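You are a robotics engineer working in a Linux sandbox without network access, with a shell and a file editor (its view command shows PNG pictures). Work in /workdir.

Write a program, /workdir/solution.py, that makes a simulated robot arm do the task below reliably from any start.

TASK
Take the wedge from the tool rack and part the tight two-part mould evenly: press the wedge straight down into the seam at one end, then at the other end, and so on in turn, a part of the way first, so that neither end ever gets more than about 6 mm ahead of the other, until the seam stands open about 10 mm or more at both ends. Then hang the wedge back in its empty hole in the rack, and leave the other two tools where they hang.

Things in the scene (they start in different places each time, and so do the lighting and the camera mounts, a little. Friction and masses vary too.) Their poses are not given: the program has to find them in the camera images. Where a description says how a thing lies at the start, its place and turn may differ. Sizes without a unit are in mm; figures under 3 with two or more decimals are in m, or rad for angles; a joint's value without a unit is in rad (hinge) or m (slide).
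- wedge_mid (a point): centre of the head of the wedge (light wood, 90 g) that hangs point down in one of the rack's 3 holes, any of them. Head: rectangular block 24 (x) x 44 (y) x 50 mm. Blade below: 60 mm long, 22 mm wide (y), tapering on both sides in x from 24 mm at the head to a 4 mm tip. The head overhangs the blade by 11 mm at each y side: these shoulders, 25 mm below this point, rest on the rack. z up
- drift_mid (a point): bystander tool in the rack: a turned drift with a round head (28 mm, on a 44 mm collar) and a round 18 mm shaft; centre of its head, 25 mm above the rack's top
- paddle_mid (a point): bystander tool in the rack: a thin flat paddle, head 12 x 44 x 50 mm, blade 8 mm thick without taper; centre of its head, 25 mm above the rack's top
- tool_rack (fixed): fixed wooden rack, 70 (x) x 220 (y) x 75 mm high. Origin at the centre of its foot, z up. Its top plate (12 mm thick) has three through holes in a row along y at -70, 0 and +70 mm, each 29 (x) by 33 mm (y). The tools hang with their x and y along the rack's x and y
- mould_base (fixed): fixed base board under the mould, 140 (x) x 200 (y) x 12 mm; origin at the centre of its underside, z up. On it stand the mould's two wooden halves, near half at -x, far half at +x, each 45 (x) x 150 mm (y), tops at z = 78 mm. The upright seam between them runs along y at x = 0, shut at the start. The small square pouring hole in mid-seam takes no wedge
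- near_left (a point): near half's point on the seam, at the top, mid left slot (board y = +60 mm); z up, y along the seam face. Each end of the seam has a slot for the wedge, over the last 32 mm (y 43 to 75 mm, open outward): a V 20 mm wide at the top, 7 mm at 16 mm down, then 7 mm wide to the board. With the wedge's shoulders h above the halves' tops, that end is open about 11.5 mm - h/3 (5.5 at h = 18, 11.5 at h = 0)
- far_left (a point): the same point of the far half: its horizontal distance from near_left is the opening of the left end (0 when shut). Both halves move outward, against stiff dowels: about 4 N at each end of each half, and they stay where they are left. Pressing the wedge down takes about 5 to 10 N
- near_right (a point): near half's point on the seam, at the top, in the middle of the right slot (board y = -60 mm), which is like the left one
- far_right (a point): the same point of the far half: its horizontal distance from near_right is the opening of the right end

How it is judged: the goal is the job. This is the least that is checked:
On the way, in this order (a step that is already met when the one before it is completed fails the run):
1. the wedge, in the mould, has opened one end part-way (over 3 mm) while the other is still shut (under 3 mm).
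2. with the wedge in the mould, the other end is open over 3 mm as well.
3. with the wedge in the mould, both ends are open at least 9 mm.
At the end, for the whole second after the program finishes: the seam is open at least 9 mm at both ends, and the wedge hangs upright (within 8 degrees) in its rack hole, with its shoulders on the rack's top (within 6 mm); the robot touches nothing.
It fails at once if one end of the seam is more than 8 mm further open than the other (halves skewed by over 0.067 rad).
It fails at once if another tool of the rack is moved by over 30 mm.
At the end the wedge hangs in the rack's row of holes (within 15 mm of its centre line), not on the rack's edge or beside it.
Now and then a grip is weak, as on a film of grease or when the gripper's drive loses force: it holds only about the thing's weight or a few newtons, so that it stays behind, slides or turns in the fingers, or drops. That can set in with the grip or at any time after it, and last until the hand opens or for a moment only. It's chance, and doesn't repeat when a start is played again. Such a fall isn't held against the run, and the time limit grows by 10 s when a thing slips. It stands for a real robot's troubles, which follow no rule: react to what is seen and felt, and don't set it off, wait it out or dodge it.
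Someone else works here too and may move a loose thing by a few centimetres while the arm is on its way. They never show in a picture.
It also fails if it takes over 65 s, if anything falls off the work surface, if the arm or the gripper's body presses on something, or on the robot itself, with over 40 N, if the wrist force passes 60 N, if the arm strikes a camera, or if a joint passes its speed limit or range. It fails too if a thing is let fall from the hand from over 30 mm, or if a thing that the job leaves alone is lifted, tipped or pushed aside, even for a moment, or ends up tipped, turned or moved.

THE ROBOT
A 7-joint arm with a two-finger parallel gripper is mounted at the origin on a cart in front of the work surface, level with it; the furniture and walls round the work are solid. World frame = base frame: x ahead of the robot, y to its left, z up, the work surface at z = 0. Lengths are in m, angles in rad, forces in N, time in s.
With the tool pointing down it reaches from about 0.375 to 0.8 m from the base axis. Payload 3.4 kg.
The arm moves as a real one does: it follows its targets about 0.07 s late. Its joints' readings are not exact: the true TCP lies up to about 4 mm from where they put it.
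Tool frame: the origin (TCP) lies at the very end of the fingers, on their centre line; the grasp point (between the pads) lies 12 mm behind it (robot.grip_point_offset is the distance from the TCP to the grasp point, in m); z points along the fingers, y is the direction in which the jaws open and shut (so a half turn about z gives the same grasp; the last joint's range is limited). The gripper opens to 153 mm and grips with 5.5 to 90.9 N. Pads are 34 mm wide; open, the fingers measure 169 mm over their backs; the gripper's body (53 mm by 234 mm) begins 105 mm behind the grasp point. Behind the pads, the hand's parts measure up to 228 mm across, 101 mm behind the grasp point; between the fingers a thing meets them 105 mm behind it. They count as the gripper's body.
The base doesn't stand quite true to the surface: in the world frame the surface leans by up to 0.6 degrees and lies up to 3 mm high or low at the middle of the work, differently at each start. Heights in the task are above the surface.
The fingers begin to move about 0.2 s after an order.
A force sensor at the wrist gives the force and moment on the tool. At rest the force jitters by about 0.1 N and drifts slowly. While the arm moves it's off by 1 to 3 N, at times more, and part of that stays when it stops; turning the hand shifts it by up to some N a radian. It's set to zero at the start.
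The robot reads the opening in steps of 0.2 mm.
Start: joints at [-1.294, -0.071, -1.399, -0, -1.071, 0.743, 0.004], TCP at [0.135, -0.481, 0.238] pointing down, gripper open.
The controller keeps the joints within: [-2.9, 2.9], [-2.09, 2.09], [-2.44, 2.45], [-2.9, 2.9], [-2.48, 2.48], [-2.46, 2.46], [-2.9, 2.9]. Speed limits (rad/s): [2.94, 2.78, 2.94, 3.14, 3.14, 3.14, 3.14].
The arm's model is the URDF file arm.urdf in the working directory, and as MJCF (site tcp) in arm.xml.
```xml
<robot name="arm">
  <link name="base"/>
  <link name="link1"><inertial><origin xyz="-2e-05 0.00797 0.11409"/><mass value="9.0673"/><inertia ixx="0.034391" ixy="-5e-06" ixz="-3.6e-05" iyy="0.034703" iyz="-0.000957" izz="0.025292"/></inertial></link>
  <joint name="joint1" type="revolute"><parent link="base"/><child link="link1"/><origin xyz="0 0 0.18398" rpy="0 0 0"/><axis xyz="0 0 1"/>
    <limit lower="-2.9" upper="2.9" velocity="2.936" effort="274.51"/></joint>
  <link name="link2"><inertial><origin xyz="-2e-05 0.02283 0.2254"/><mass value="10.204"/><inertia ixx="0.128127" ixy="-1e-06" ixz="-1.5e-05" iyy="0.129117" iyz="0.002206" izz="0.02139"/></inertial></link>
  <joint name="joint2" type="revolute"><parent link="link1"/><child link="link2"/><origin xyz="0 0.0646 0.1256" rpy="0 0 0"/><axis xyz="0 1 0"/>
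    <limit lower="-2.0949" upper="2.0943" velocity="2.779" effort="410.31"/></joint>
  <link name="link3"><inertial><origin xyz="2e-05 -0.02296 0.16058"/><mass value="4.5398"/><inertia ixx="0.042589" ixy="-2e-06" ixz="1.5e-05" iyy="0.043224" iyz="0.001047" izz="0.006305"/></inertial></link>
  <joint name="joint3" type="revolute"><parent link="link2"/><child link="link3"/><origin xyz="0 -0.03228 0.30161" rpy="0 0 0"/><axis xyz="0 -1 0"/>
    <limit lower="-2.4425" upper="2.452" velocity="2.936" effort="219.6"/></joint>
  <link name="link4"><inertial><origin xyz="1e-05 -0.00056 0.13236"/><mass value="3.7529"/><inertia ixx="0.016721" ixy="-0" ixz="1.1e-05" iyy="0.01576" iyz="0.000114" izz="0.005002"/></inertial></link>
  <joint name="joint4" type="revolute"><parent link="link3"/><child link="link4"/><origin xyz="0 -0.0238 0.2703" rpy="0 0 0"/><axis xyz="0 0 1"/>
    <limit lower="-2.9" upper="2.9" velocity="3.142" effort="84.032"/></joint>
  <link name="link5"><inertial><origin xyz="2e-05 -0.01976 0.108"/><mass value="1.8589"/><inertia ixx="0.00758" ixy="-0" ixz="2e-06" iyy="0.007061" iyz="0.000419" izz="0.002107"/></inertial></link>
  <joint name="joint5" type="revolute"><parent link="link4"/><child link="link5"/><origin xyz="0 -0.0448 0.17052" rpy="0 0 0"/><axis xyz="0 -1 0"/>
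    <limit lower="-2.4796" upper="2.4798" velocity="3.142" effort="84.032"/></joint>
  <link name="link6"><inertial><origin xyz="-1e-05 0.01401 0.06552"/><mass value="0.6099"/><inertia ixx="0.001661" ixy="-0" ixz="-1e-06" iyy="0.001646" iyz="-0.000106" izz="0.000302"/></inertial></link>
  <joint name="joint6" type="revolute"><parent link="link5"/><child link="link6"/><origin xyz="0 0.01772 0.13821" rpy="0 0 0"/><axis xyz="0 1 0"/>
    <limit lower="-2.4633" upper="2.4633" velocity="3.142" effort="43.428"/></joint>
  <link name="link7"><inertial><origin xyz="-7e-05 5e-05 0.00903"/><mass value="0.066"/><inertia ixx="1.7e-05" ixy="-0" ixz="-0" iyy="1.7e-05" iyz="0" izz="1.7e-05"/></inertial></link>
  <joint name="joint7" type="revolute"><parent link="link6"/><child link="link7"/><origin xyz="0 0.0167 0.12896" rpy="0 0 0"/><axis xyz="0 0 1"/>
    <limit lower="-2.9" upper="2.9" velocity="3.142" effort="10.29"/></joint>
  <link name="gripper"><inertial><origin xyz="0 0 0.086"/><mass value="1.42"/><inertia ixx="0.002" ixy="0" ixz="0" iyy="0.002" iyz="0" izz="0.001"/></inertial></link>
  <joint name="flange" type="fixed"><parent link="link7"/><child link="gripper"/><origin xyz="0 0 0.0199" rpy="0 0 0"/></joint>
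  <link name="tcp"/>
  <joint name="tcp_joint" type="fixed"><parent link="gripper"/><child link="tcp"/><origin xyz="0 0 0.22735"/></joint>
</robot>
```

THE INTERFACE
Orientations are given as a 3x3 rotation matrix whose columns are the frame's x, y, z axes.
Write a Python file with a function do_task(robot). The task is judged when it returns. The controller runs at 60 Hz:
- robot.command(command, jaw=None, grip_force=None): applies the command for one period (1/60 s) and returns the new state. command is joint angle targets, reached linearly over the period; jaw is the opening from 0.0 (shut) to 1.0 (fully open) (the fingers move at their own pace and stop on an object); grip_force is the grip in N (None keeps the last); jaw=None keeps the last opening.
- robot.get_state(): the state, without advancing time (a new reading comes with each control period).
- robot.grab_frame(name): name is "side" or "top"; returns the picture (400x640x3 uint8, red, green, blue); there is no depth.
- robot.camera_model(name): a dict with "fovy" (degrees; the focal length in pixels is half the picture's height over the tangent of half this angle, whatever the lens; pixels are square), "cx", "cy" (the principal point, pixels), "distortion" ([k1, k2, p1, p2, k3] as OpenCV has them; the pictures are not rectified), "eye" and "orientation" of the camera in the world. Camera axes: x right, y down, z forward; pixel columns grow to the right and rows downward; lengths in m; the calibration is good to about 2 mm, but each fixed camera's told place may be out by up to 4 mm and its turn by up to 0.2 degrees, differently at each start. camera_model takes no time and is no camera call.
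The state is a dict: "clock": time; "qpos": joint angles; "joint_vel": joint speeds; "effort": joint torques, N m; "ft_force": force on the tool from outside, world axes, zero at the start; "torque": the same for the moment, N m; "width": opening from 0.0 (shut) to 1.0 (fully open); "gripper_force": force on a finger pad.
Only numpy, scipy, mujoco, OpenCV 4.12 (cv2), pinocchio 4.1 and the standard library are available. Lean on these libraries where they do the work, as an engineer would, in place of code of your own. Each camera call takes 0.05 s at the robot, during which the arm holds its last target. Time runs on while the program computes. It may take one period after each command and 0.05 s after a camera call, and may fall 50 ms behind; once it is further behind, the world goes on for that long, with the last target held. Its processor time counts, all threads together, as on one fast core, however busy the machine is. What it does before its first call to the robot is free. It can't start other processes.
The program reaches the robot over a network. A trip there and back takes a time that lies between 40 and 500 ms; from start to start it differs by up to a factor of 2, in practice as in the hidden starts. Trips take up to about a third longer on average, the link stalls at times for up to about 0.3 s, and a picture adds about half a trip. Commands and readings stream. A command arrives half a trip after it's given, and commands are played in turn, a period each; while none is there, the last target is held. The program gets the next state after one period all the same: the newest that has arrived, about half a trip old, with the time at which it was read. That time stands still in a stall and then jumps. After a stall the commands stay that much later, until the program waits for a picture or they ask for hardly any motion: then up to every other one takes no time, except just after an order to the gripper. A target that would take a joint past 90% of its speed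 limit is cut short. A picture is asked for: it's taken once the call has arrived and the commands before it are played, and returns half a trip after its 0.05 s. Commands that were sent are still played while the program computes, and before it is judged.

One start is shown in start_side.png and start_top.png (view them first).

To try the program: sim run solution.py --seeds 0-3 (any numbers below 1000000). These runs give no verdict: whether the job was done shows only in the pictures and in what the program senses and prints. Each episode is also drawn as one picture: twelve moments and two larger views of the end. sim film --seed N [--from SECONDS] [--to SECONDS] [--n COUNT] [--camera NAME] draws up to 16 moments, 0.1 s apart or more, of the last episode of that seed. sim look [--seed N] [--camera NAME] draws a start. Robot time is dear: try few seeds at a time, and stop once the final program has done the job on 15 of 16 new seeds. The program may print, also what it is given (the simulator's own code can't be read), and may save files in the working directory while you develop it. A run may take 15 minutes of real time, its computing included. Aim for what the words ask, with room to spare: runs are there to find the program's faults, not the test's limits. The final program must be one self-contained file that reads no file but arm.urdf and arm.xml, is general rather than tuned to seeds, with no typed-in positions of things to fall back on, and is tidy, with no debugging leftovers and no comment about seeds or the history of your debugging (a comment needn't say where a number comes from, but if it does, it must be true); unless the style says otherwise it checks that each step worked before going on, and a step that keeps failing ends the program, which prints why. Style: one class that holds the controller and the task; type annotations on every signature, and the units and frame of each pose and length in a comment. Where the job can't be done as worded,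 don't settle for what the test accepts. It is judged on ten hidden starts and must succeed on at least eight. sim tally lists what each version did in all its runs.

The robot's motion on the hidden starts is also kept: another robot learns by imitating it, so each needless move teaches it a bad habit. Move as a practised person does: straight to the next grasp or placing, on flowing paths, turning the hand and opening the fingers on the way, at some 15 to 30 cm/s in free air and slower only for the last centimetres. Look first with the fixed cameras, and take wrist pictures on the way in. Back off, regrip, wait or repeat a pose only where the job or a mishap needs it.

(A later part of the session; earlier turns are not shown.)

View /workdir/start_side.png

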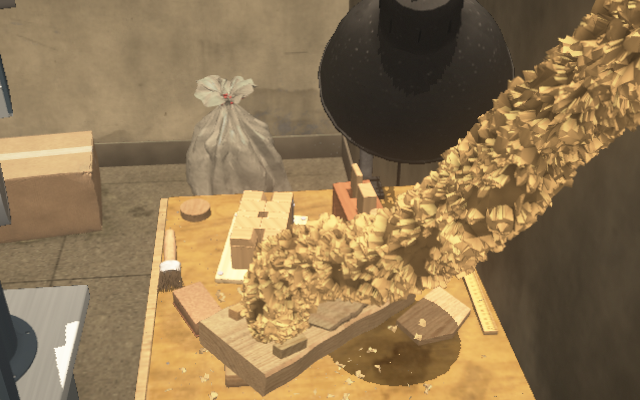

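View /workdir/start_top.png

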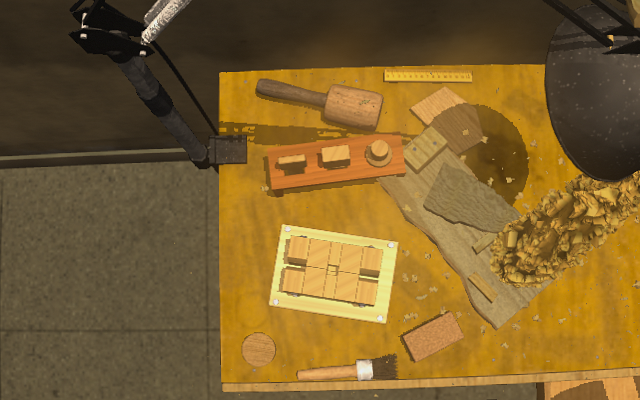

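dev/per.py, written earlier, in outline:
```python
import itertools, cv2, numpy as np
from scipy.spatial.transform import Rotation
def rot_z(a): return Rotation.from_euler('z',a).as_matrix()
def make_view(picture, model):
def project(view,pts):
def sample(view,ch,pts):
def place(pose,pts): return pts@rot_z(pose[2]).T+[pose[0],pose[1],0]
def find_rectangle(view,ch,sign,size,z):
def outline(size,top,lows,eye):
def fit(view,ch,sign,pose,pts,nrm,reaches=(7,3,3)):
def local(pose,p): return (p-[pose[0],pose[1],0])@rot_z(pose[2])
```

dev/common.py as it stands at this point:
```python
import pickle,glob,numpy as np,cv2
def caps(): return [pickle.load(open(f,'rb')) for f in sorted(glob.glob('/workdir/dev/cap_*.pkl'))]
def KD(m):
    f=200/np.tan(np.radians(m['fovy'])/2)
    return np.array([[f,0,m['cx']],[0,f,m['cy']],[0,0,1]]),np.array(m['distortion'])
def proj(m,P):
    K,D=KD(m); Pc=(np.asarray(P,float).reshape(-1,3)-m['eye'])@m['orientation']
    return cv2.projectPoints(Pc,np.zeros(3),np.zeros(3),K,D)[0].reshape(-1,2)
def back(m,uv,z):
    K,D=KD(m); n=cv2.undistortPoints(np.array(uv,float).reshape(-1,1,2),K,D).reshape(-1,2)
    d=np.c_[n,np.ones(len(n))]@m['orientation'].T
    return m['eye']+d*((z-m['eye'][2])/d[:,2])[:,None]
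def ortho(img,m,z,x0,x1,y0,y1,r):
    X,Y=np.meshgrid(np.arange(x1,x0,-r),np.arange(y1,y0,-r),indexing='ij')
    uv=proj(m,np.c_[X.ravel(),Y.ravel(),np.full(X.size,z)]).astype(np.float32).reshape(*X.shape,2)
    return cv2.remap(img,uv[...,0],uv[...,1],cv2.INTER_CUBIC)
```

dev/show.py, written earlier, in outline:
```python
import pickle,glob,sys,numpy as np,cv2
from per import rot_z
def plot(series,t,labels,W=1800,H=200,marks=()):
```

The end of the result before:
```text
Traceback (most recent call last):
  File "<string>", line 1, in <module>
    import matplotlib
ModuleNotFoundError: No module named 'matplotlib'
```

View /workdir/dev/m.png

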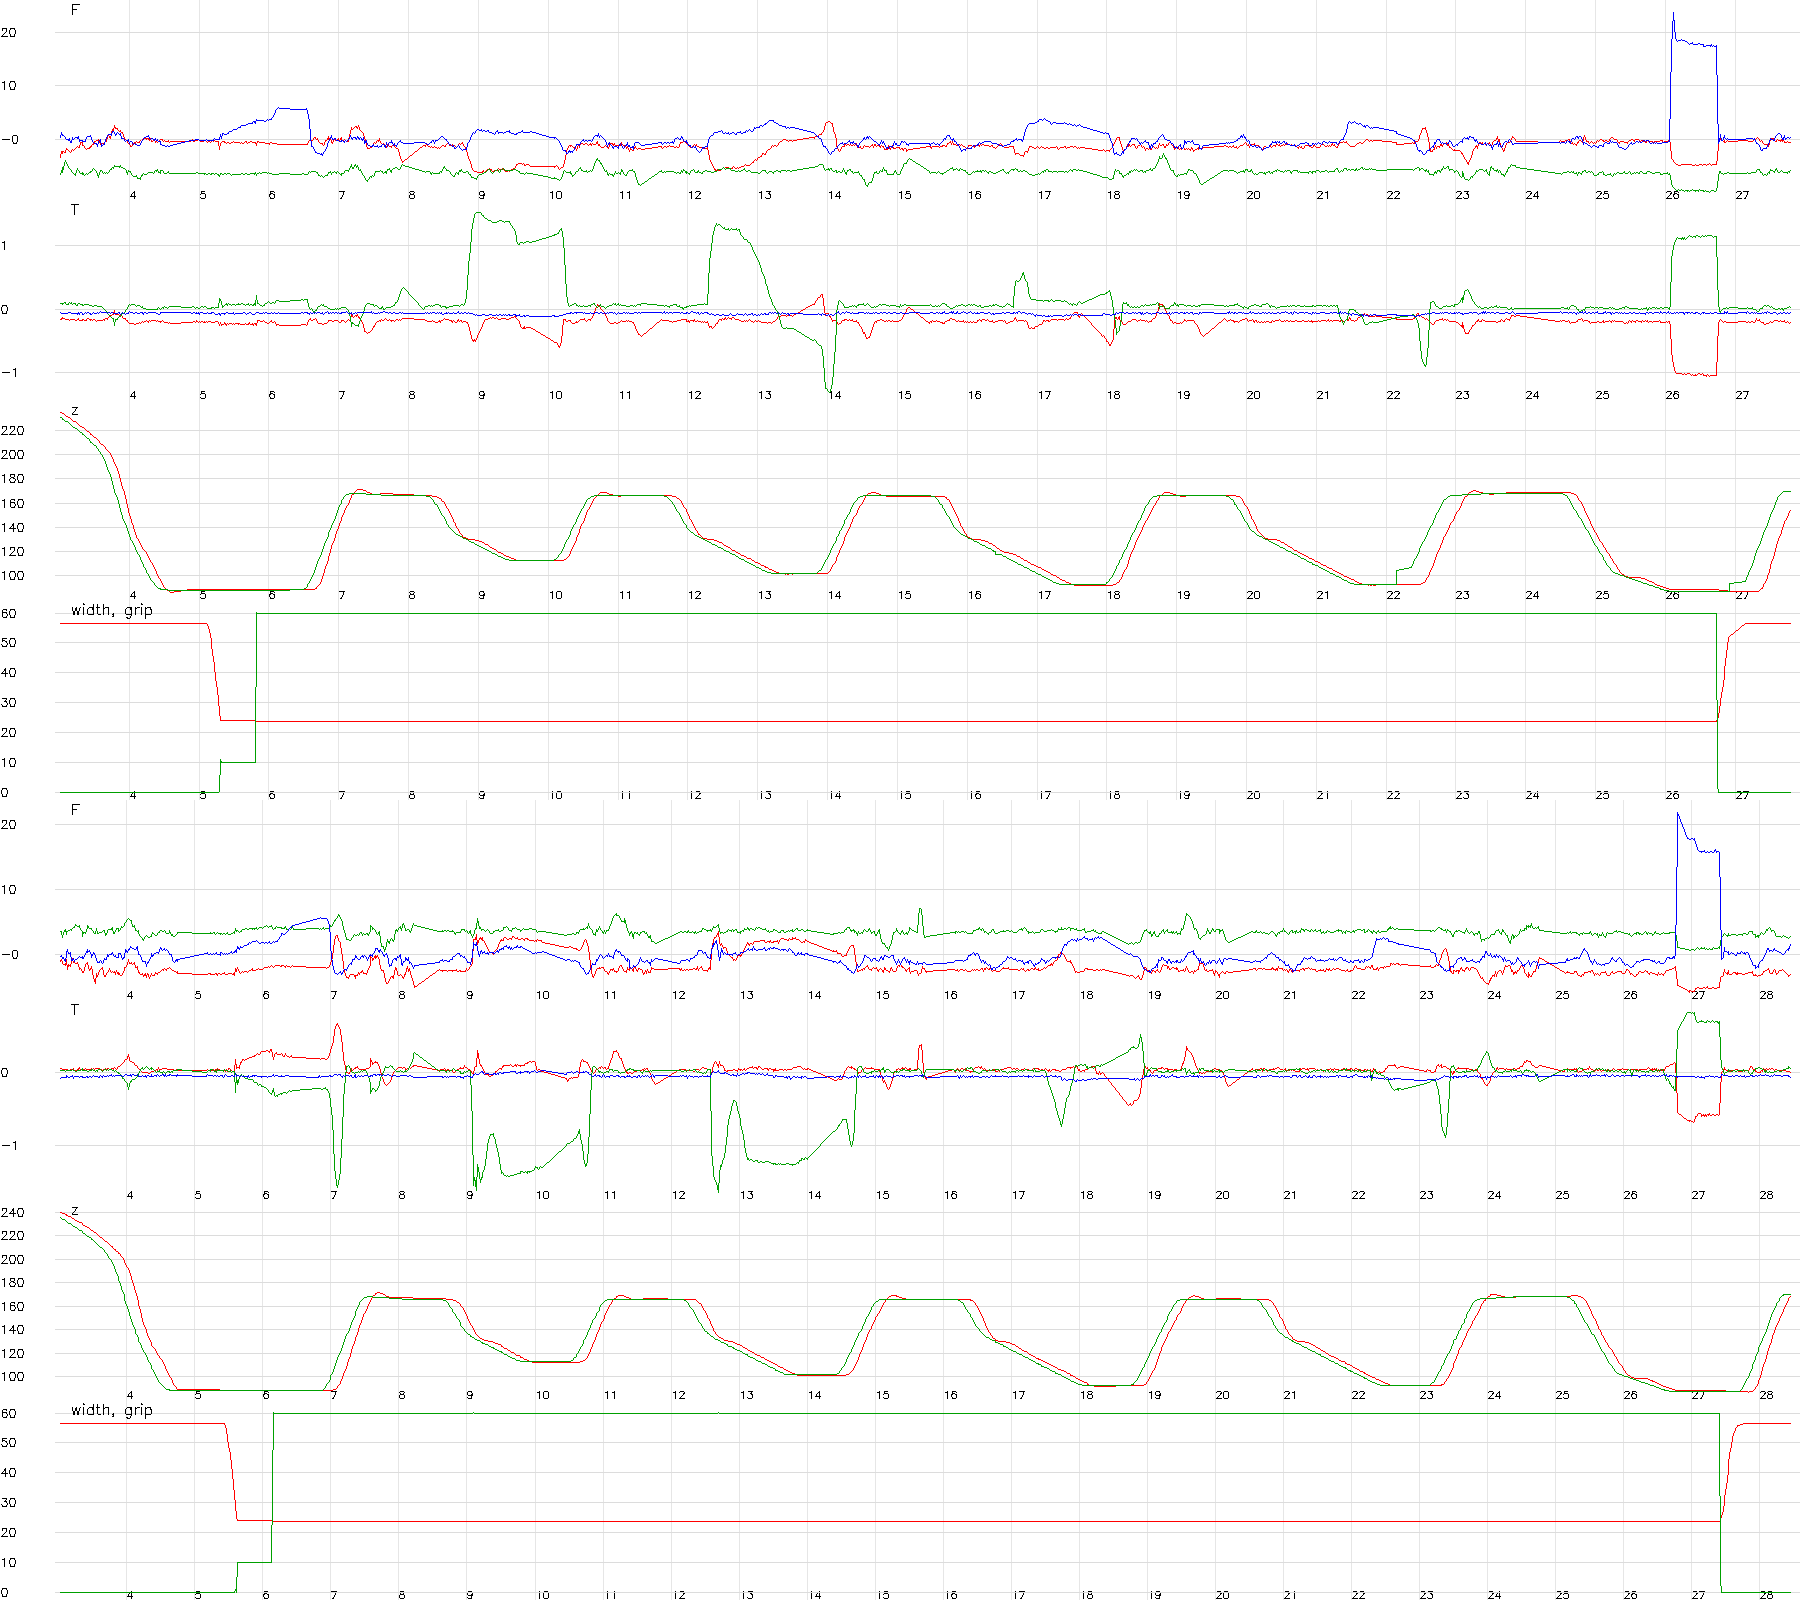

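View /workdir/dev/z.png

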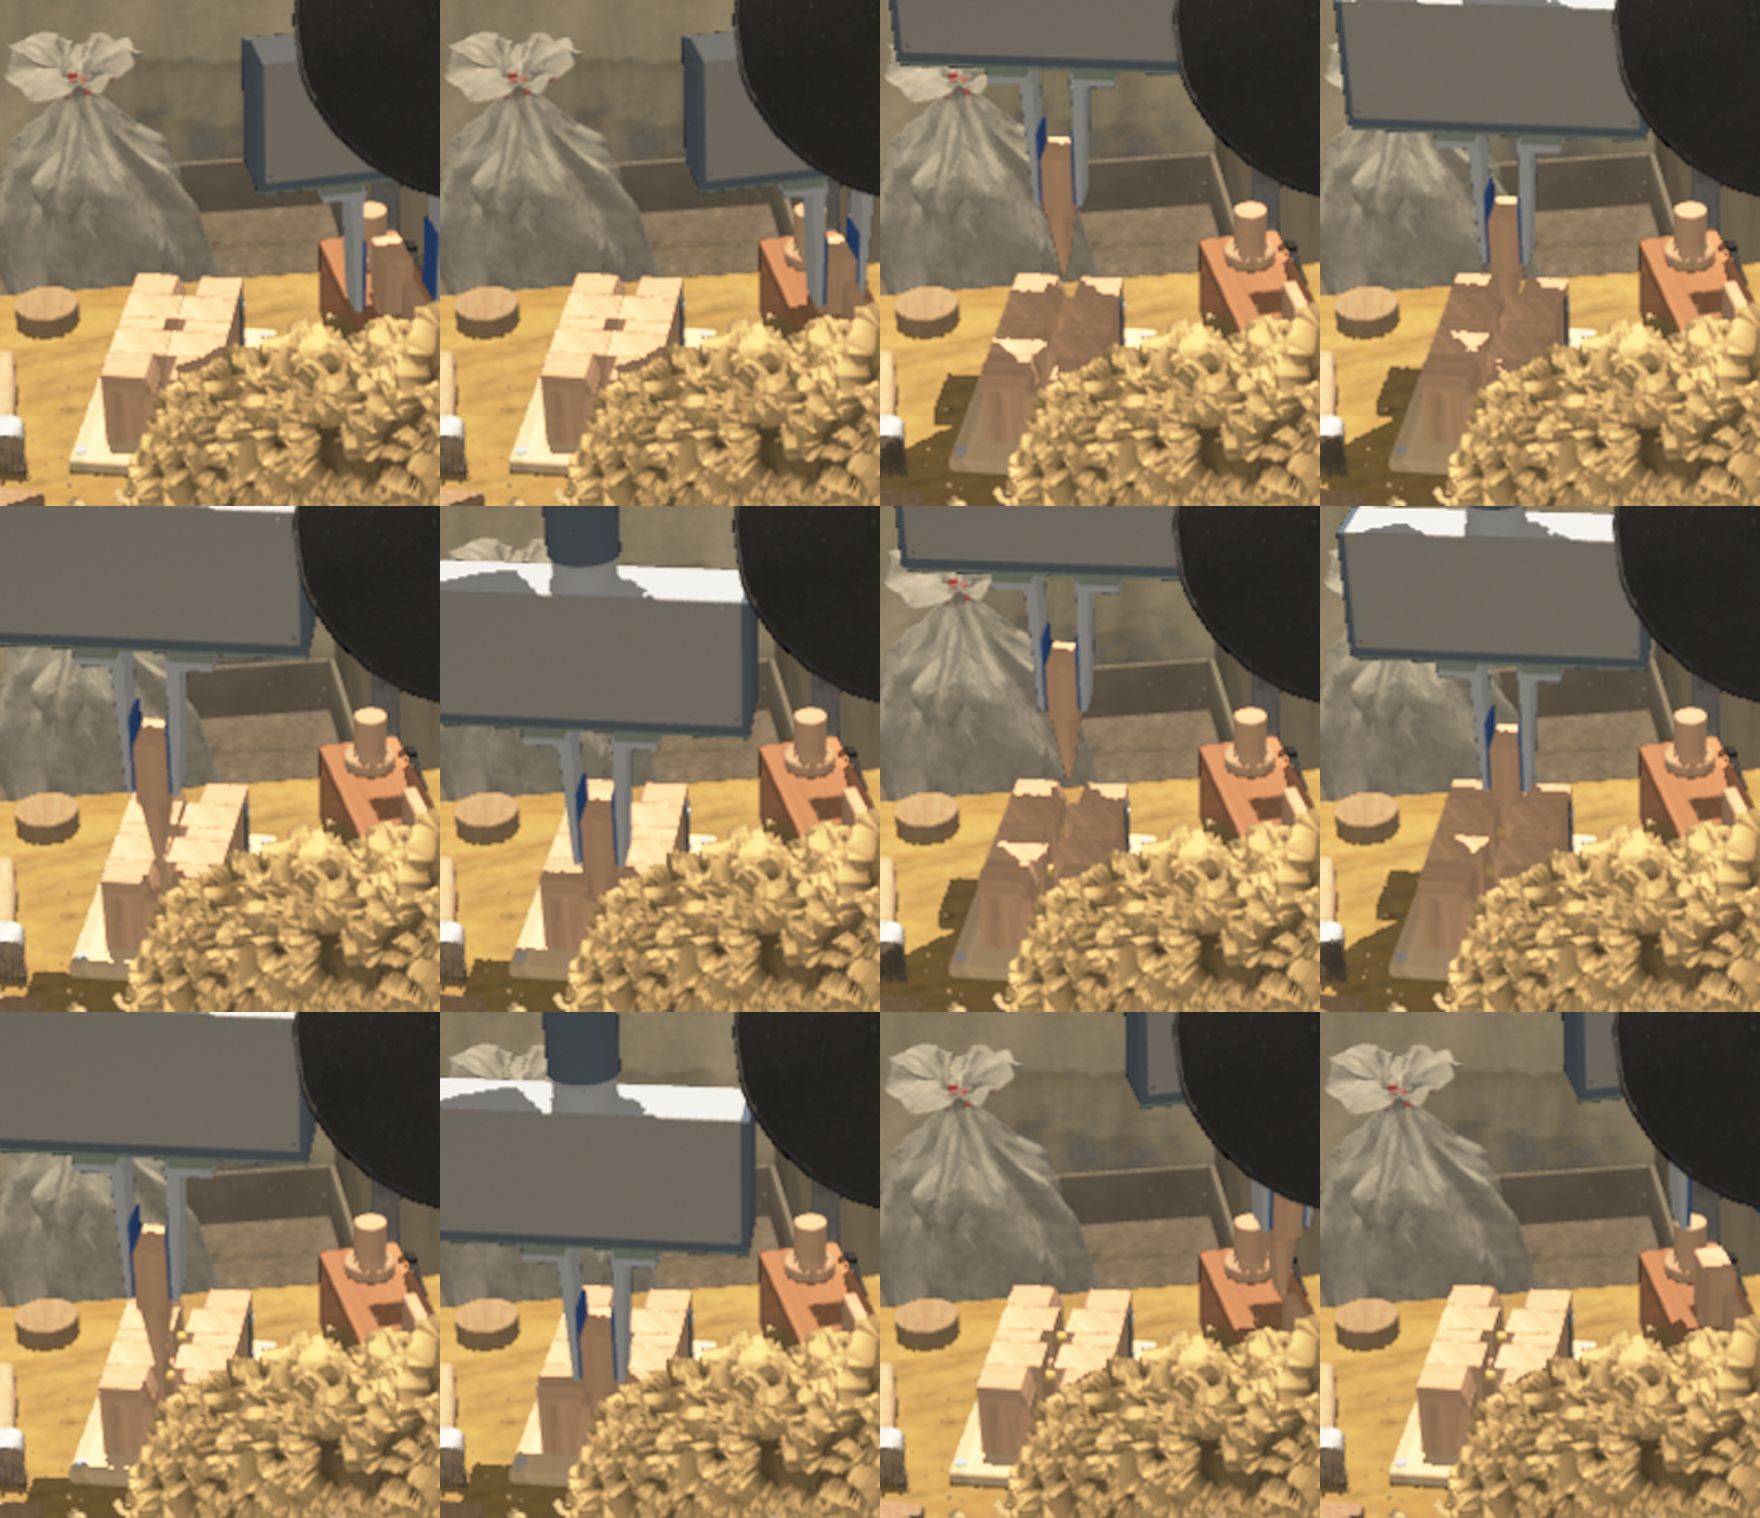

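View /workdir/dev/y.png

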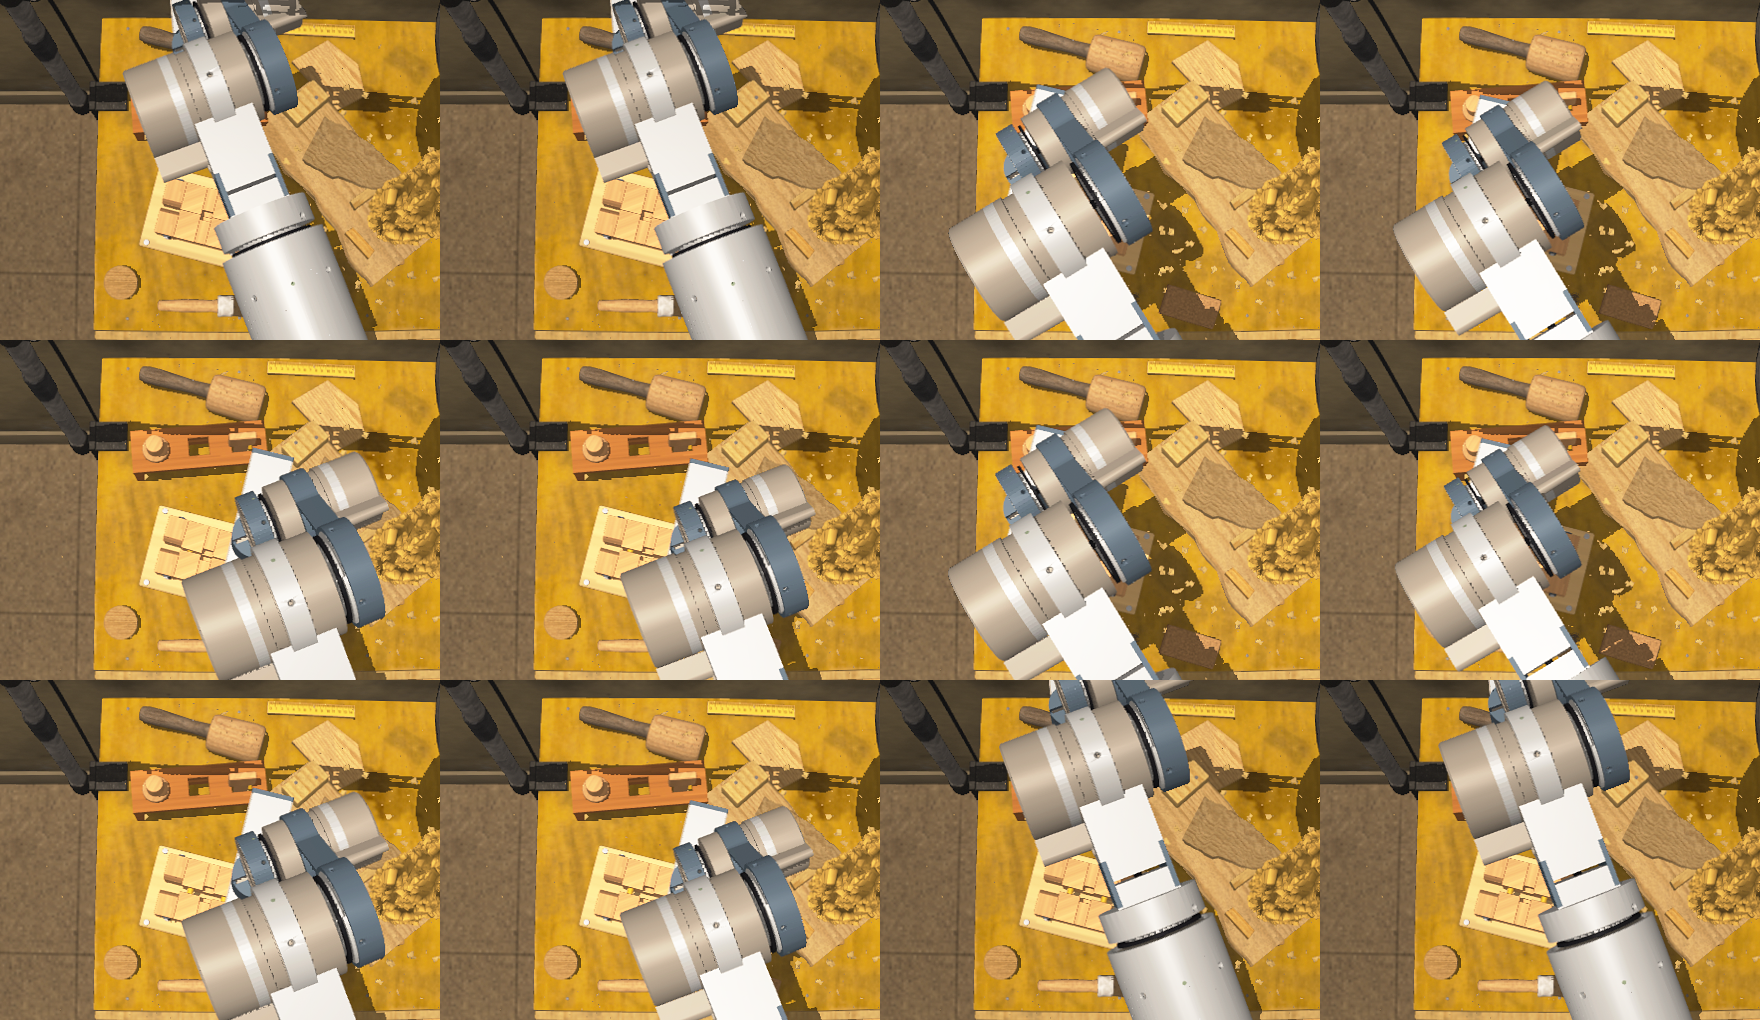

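```bash
cd /workdir/dev; cat > per2.py <<'E'
from per import *
import pickle,glob
from common import caps
def edges(segs):
    P,N=[],[]
    for a,b,n in segs:
        a,b=np.array(a,float),np.array(b,float); k=int(np.linalg.norm(b-a)/3)
        P.append(np.linspace(a,b,k+2)[1:-1]*MM); N.append(np.tile(n,(k,1)))
    return np.vstack(P),np.vstack(N).astype(float)
X,Y,Z=np.eye(3)
ME=edges([e for s in(-1,1) for e in [((s*45,-75,78),(s*45,75,78),X),((s*10,75,78),(s*45,75,78),Z),((s*10,-75,78),(s*45,-75,78),Z),((s*10,43,78),(s*10,75,78),X),((s*10,-43,78),(s*10,-75,78),X),((s*45,-75,14),(s*45,-75,78),X)]]+[((-70,-100,12),(-70,100,12),X)])
def side_shift(v,m):
    p,n=ME; p=place(m,p); n=n@rot_z(m[2]).T
    g=np.arange(-14,14.1,1)*MM
    sh=np.array([(x,0,z) for x in g for z in g])@rot_z(m[2]).T
    q=p+sh[:,None]
    v['log']=np.log(v['rgb'])
    e=np.linalg.norm(sample(v,'log',q+n*1.5*MM)-sample(v,'log',q-n*1.5*MM),axis=-1)
    sc=np.tanh(e/.3).mean(1)
    w=np.clip(sc-(sc.max()-.15*(sc.max()-np.median(sc))),0,None)*(np.linalg.norm(sh-sh[sc.argmax()],axis=1)<3*MM)
    return w@sh/w.sum(),sc.reshape(29,29)
if __name__=='__main__':
    ims=[]
    for c in caps():
        m=scene(make_view(c['top'],c['top_m']))[0]; v=make_view(c['side'],c['side_m'])
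        sh,sc=side_shift(v,m); print((sh*1e3).round(1),sc.max().round(2),np.median(sc).round(2))
        c0=project(v,place(m,np.array([0,0,.06]))).astype(int)-[55,55]
        im=cv2.resize(v['rgb'][c0[1]:c0[1]+110,c0[0]:c0[0]+110].clip(0,255).astype(np.uint8),None,fx=4,fy=4,interpolation=cv2.INTER_CUBIC)
        for u in project(v,place(m,ME[0])+sh):
            x,y=((u-c0+.5)*4-.5).round().astype(int); cv2.circle(im,(x,y),1,(0,0,255),-1)
        im[:87,:87]=cv2.resize((sc-sc.min())/np.ptp(sc)*255,(87,87),interpolation=0)[...,None]
        ims.append(im[...,::-1])
    ims=ims[-8:]
    cv2.imwrite('m.png',np.vstack([np.hstack(ims[i:i+4]) for i in (0,4)]))
    rows=[]
    for f in sorted(glob.glob('run_*.pkl')):
        d=pickle.load(open(f,'rb')); row=[]
        for tag,side,top,tcp,cmd in d['pics'][2:6]:
            v=make_view(side,d['side_m']); c0=project(v,tcp).astype(int)-[22,50]
            o=v['rgb'][c0[1]:c0[1]+100,c0[0]:c0[0]+44]
            cm=lambda a:cv2.applyColorMap(np.clip(a*255,0,255).astype(np.uint8),cv2.COLORMAP_TURBO)
            row+=[o.clip(0,255).astype(np.uint8)[...,::-1],cm((o[...,1]/o[...,0]-.6)/.5),cm(o[...,2]/o[...,1]-.3)]
        rows.append(np.hstack(row))
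    cv2.imwrite('z.png',cv2.resize(np.vstack(rows),None,fx=3.5,fy=3.5,interpolation=0))
E
python per2.py
```

View /workdir/dev/m.png

View /workdir/dev/z.png

```text
[-3.7  0.9  2. ] 0.89 0.26
[ 3.  -0.6 -4.9] 0.85 0.26
[-2.   0.4  1. ] 0.86 0.25
[ 6.5 -1.3 -4.8] 0.82 0.23
[-0.9  0.   0.8] 0.8 0.27
[3.2 0.2 0.7] 0.85 0.26
[ 3.8 -0.2  5.7] 0.8 0.29
[-4.   0.5  0.9] 0.82 0.27
```

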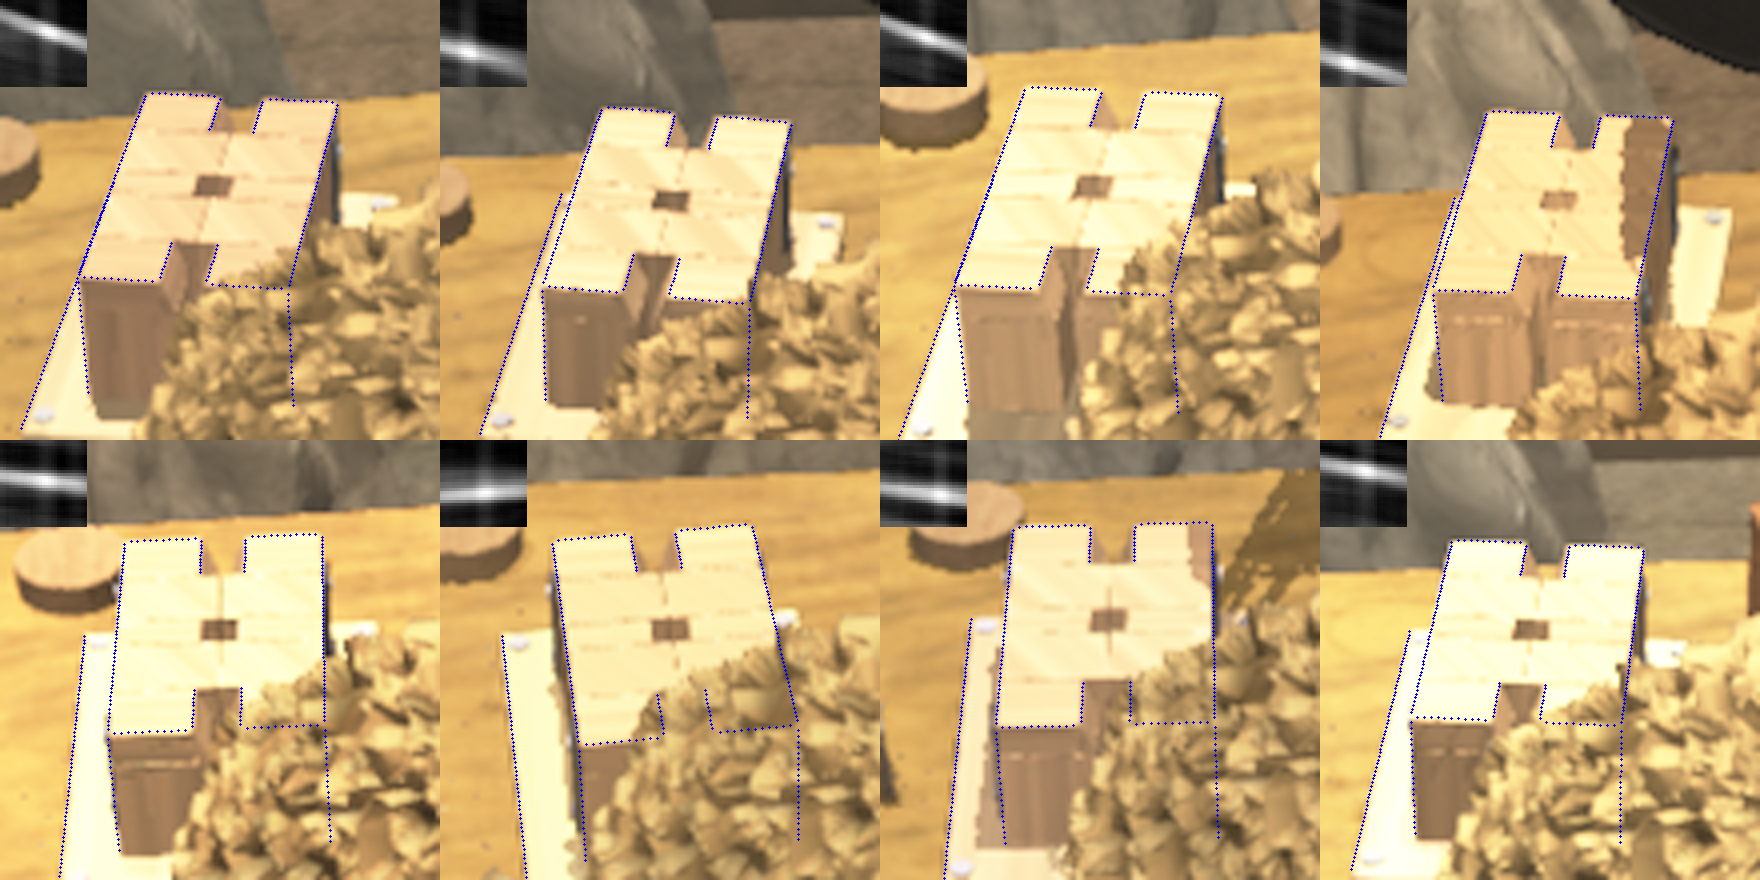

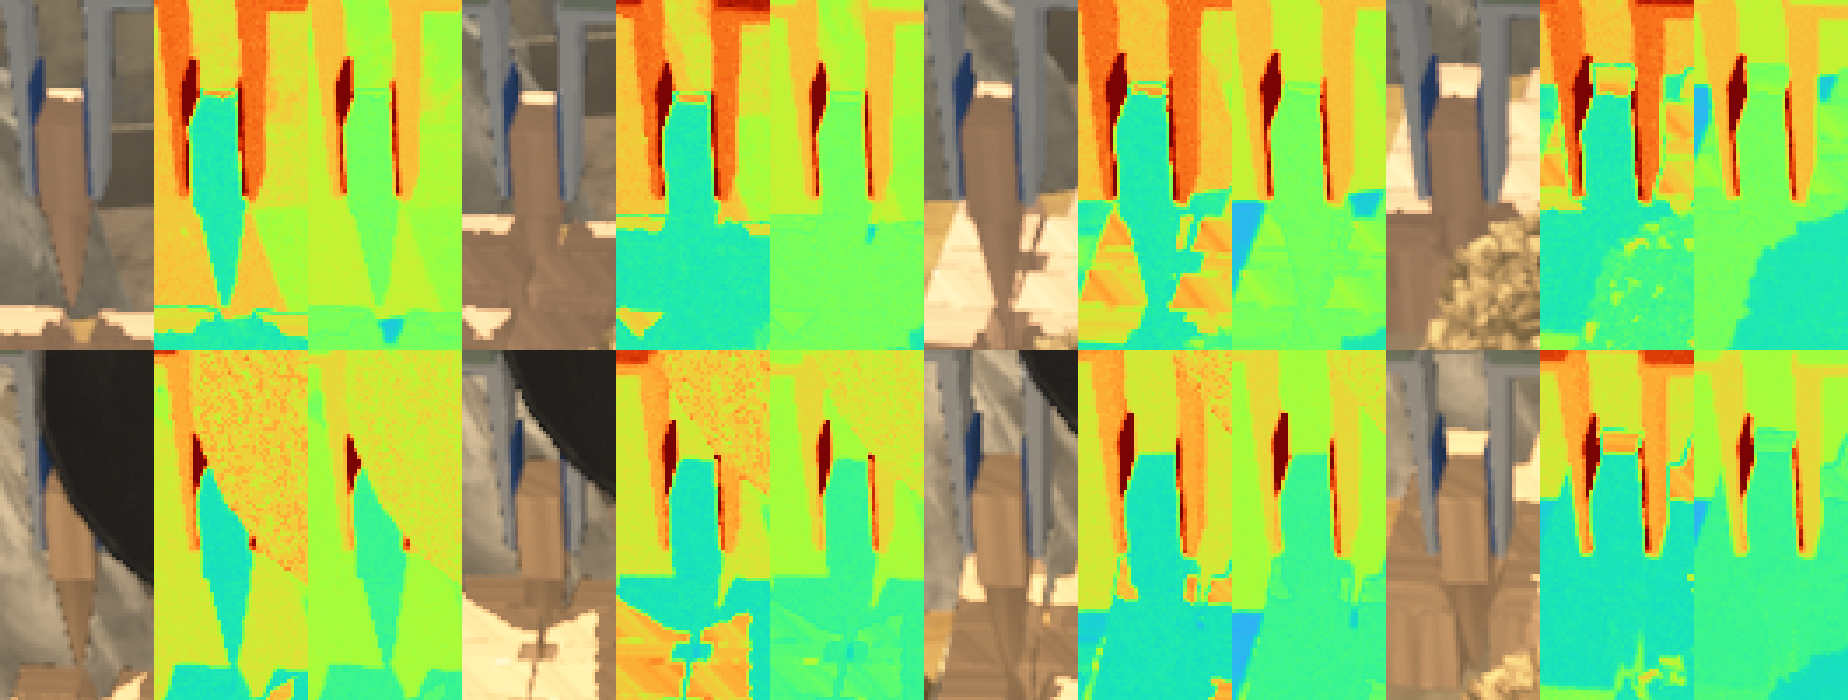

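```bash
cd /workdir/dev; python - <<'E'
from show import *
np.set_printoptions(precision=2,suppress=True,linewidth=200)
D=[pickle.load(open(f,'rb')) for f in sorted(glob.glob('run_*.pkl'))]
for d in D:
    L=[l for l in d['log'] if l['tag']=='hang'][-28:-6]
    for l in L: print('%.3f cmd %.2f tcp %.2f'%(l['clock'],l['cmd'][2]*1e3,l['tcp'][2]*1e3),l['ft_force'])
    print(np.array([l['qpos'] for l in d['log'][:240:30]]))
ims=[]
for d in D:
  L=[l for l in d['log'] if 6<l['clock']<15.5]; g=lambda k:np.array([l[k] for l in L]); R=rot_z(d['m'][2])
  P=(g('tcp')-np.r_[d['m'][:2],0])@R*1e3
  ims.append(plot([g('ft_force')@R,g('torque')@R,P[:,0].clip(-3,3),(P[:,2]-91).clip(0,85)],g('clock'),['F','T','x','h']))
cv2.imwrite('m.png',np.vstack(ims))
E
```

View /workdir/dev/m.png

```text
26.025 cmd 87.39 tcp 89.23 [-1.99 -5.97 -0.55]
26.042 cmd 87.25 tcp 88.90 [-1.86 -6.25 -0.47]
26.058 cmd 87.14 tcp 88.60 [-1.94 -6.18 -0.35]
26.075 cmd 87.07 tcp 88.30 [-2.22 -6.48  8.06]
26.092 cmd 87.03 tcp 88.27 [-5.44 -7.24 17.01]
26.108 cmd 87.01 tcp 88.25 [-6.07 -7.81 23.88]
26.125 cmd 87.00 tcp 88.26 [-6.53 -7.88 20.92]
26.142 cmd 87.00 tcp 88.26 [-6.69 -8.08 19.25]
26.158 cmd 87.00 tcp 88.26 [-6.9  -8.22 18.5 ]
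26.175 cmd 87.00 tcp 88.27 [-6.89 -8.08 18.42]
26.192 cmd 87.00 tcp 88.27 [-7.01 -8.03 18.44]
26.200 cmd 87.00 tcp 88.26 [-7.07 -8.21 18.5 ]
26.225 cmd 87.00 tcp 88.27 [-6.84 -8.03 18.64]
26.242 cmd 87.00 tcp 88.26 [-7.   -8.17 18.58]
26.258 cmd 87.00 tcp 88.26 [-6.84 -8.11 18.61]
26.275 cmd 87.00 tcp 88.26 [-6.99 -8.3  18.55]
26.292 cmd 87.00 tcp 88.26 [-6.83 -8.1  18.26]
26.308 cmd 87.00 tcp 88.27 [-6.87 -8.28 18.18]
26.317 cmd 87.00 tcp 88.27 [-6.96 -8.23 18.15]
26.342 cmd 87.00 tcp 88.26 [-6.97 -8.28 17.87]
26.358 cmd 87.00 tcp 88.27 [-6.96 -8.2  17.97]
26.375 cmd 87.00 tcp 88.26 [-6.83 -8.11 17.93]
[[-1.29 -0.07 -1.4   0.   -1.07  0.74  0.  ]
 [-1.23 -0.22 -1.52 -0.   -1.15  0.7  -0.09]
 [-0.97 -0.54 -1.72 -0.   -1.32  0.64 -0.24]
 [-0.51 -0.7  -1.8  -0.   -1.42  0.62 -0.23]
 [-0.01 -0.59 -1.75 -0.   -1.36  0.63 -0.24]
 [ 0.26 -0.28 -1.57 -0.   -1.18  0.68 -0.51]
 [ 0.36  0.12 -1.26 -0.   -0.98  0.79 -1.  ]
 [ 0.37  0.47 -0.96 -0.   -0.8   0.91 -1.29]]
26.683 cmd 87.39 tcp 89.94 [-1.61  3.79 -0.42]
26.700 cmd 87.25 tcp 89.63 [-1.69  3.78 -0.64]
26.725 cmd 87.14 tcp 89.17 [-1.51  3.77 -0.57]
26.733 cmd 87.07 tcp 89.02 [-1.56  3.66 -0.38]
26.750 cmd 87.03 tcp 88.74 [-1.42  3.69 -0.6 ]
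26.767 cmd 87.01 tcp 88.46 [-1.12  3.65 -0.07]
26.792 cmd 87.00 tcp 88.30 [-4.07  2.45 17.98]
26.800 cmd 87.00 tcp 88.32 [-4.44  1.97 21.87]
26.800 cmd 87.00 tcp 88.32 [-4.44  1.97 21.87]
26.800 cmd 87.00 tcp 88.32 [-4.44  1.97 21.87]
26.800 cmd 87.00 tcp 88.32 [-4.44  1.97 21.87]
26.800 cmd 87.00 tcp 88.32 [-4.44  1.97 21.87]
26.800 cmd 87.00 tcp 88.32 [-4.44  1.97 21.87]
26.800 cmd 87.00 tcp 88.32 [-4.44  1.97 21.87]
26.800 cmd 87.00 tcp 88.32 [-4.44  1.97 21.87]
26.800 cmd 87.00 tcp 88.32 [-4.44  1.97 21.87]
26.950 cmd 87.00 tcp 88.31 [-5.34  1.77 17.74]
26.967 cmd 87.00 tcp 88.32 [-5.56  1.7  17.66]
26.975 cmd 87.00 tcp 88.32 [-5.4   1.7  17.68]
27.008 cmd 87.00 tcp 88.32 [-5.47  1.78 17.78]
27.017 cmd 87.00 tcp 88.32 [-5.44  1.77 17.74]
27.033 cmd 87.00 tcp 88.33 [-5.43  1.77 17.7 ]
[[-1.29 -0.07 -1.4   0.   -1.07  0.74  0.  ]
 [-1.24 -0.19 -1.5  -0.   -1.14  0.71 -0.08]
 [-0.99 -0.53 -1.72 -0.   -1.31  0.64 -0.24]
 [-0.58 -0.71 -1.8  -0.   -1.42  0.62 -0.25]
 [-0.05 -0.65 -1.78 -0.   -1.39  0.62 -0.21]
 [ 0.29 -0.37 -1.63 -0.   -1.23  0.66 -0.41]
 [ 0.43 -0.01 -1.37 -0.   -1.04  0.75 -0.81]
 [ 0.47  0.42 -0.98 -0.   -0.83  0.92 -1.25]]
```

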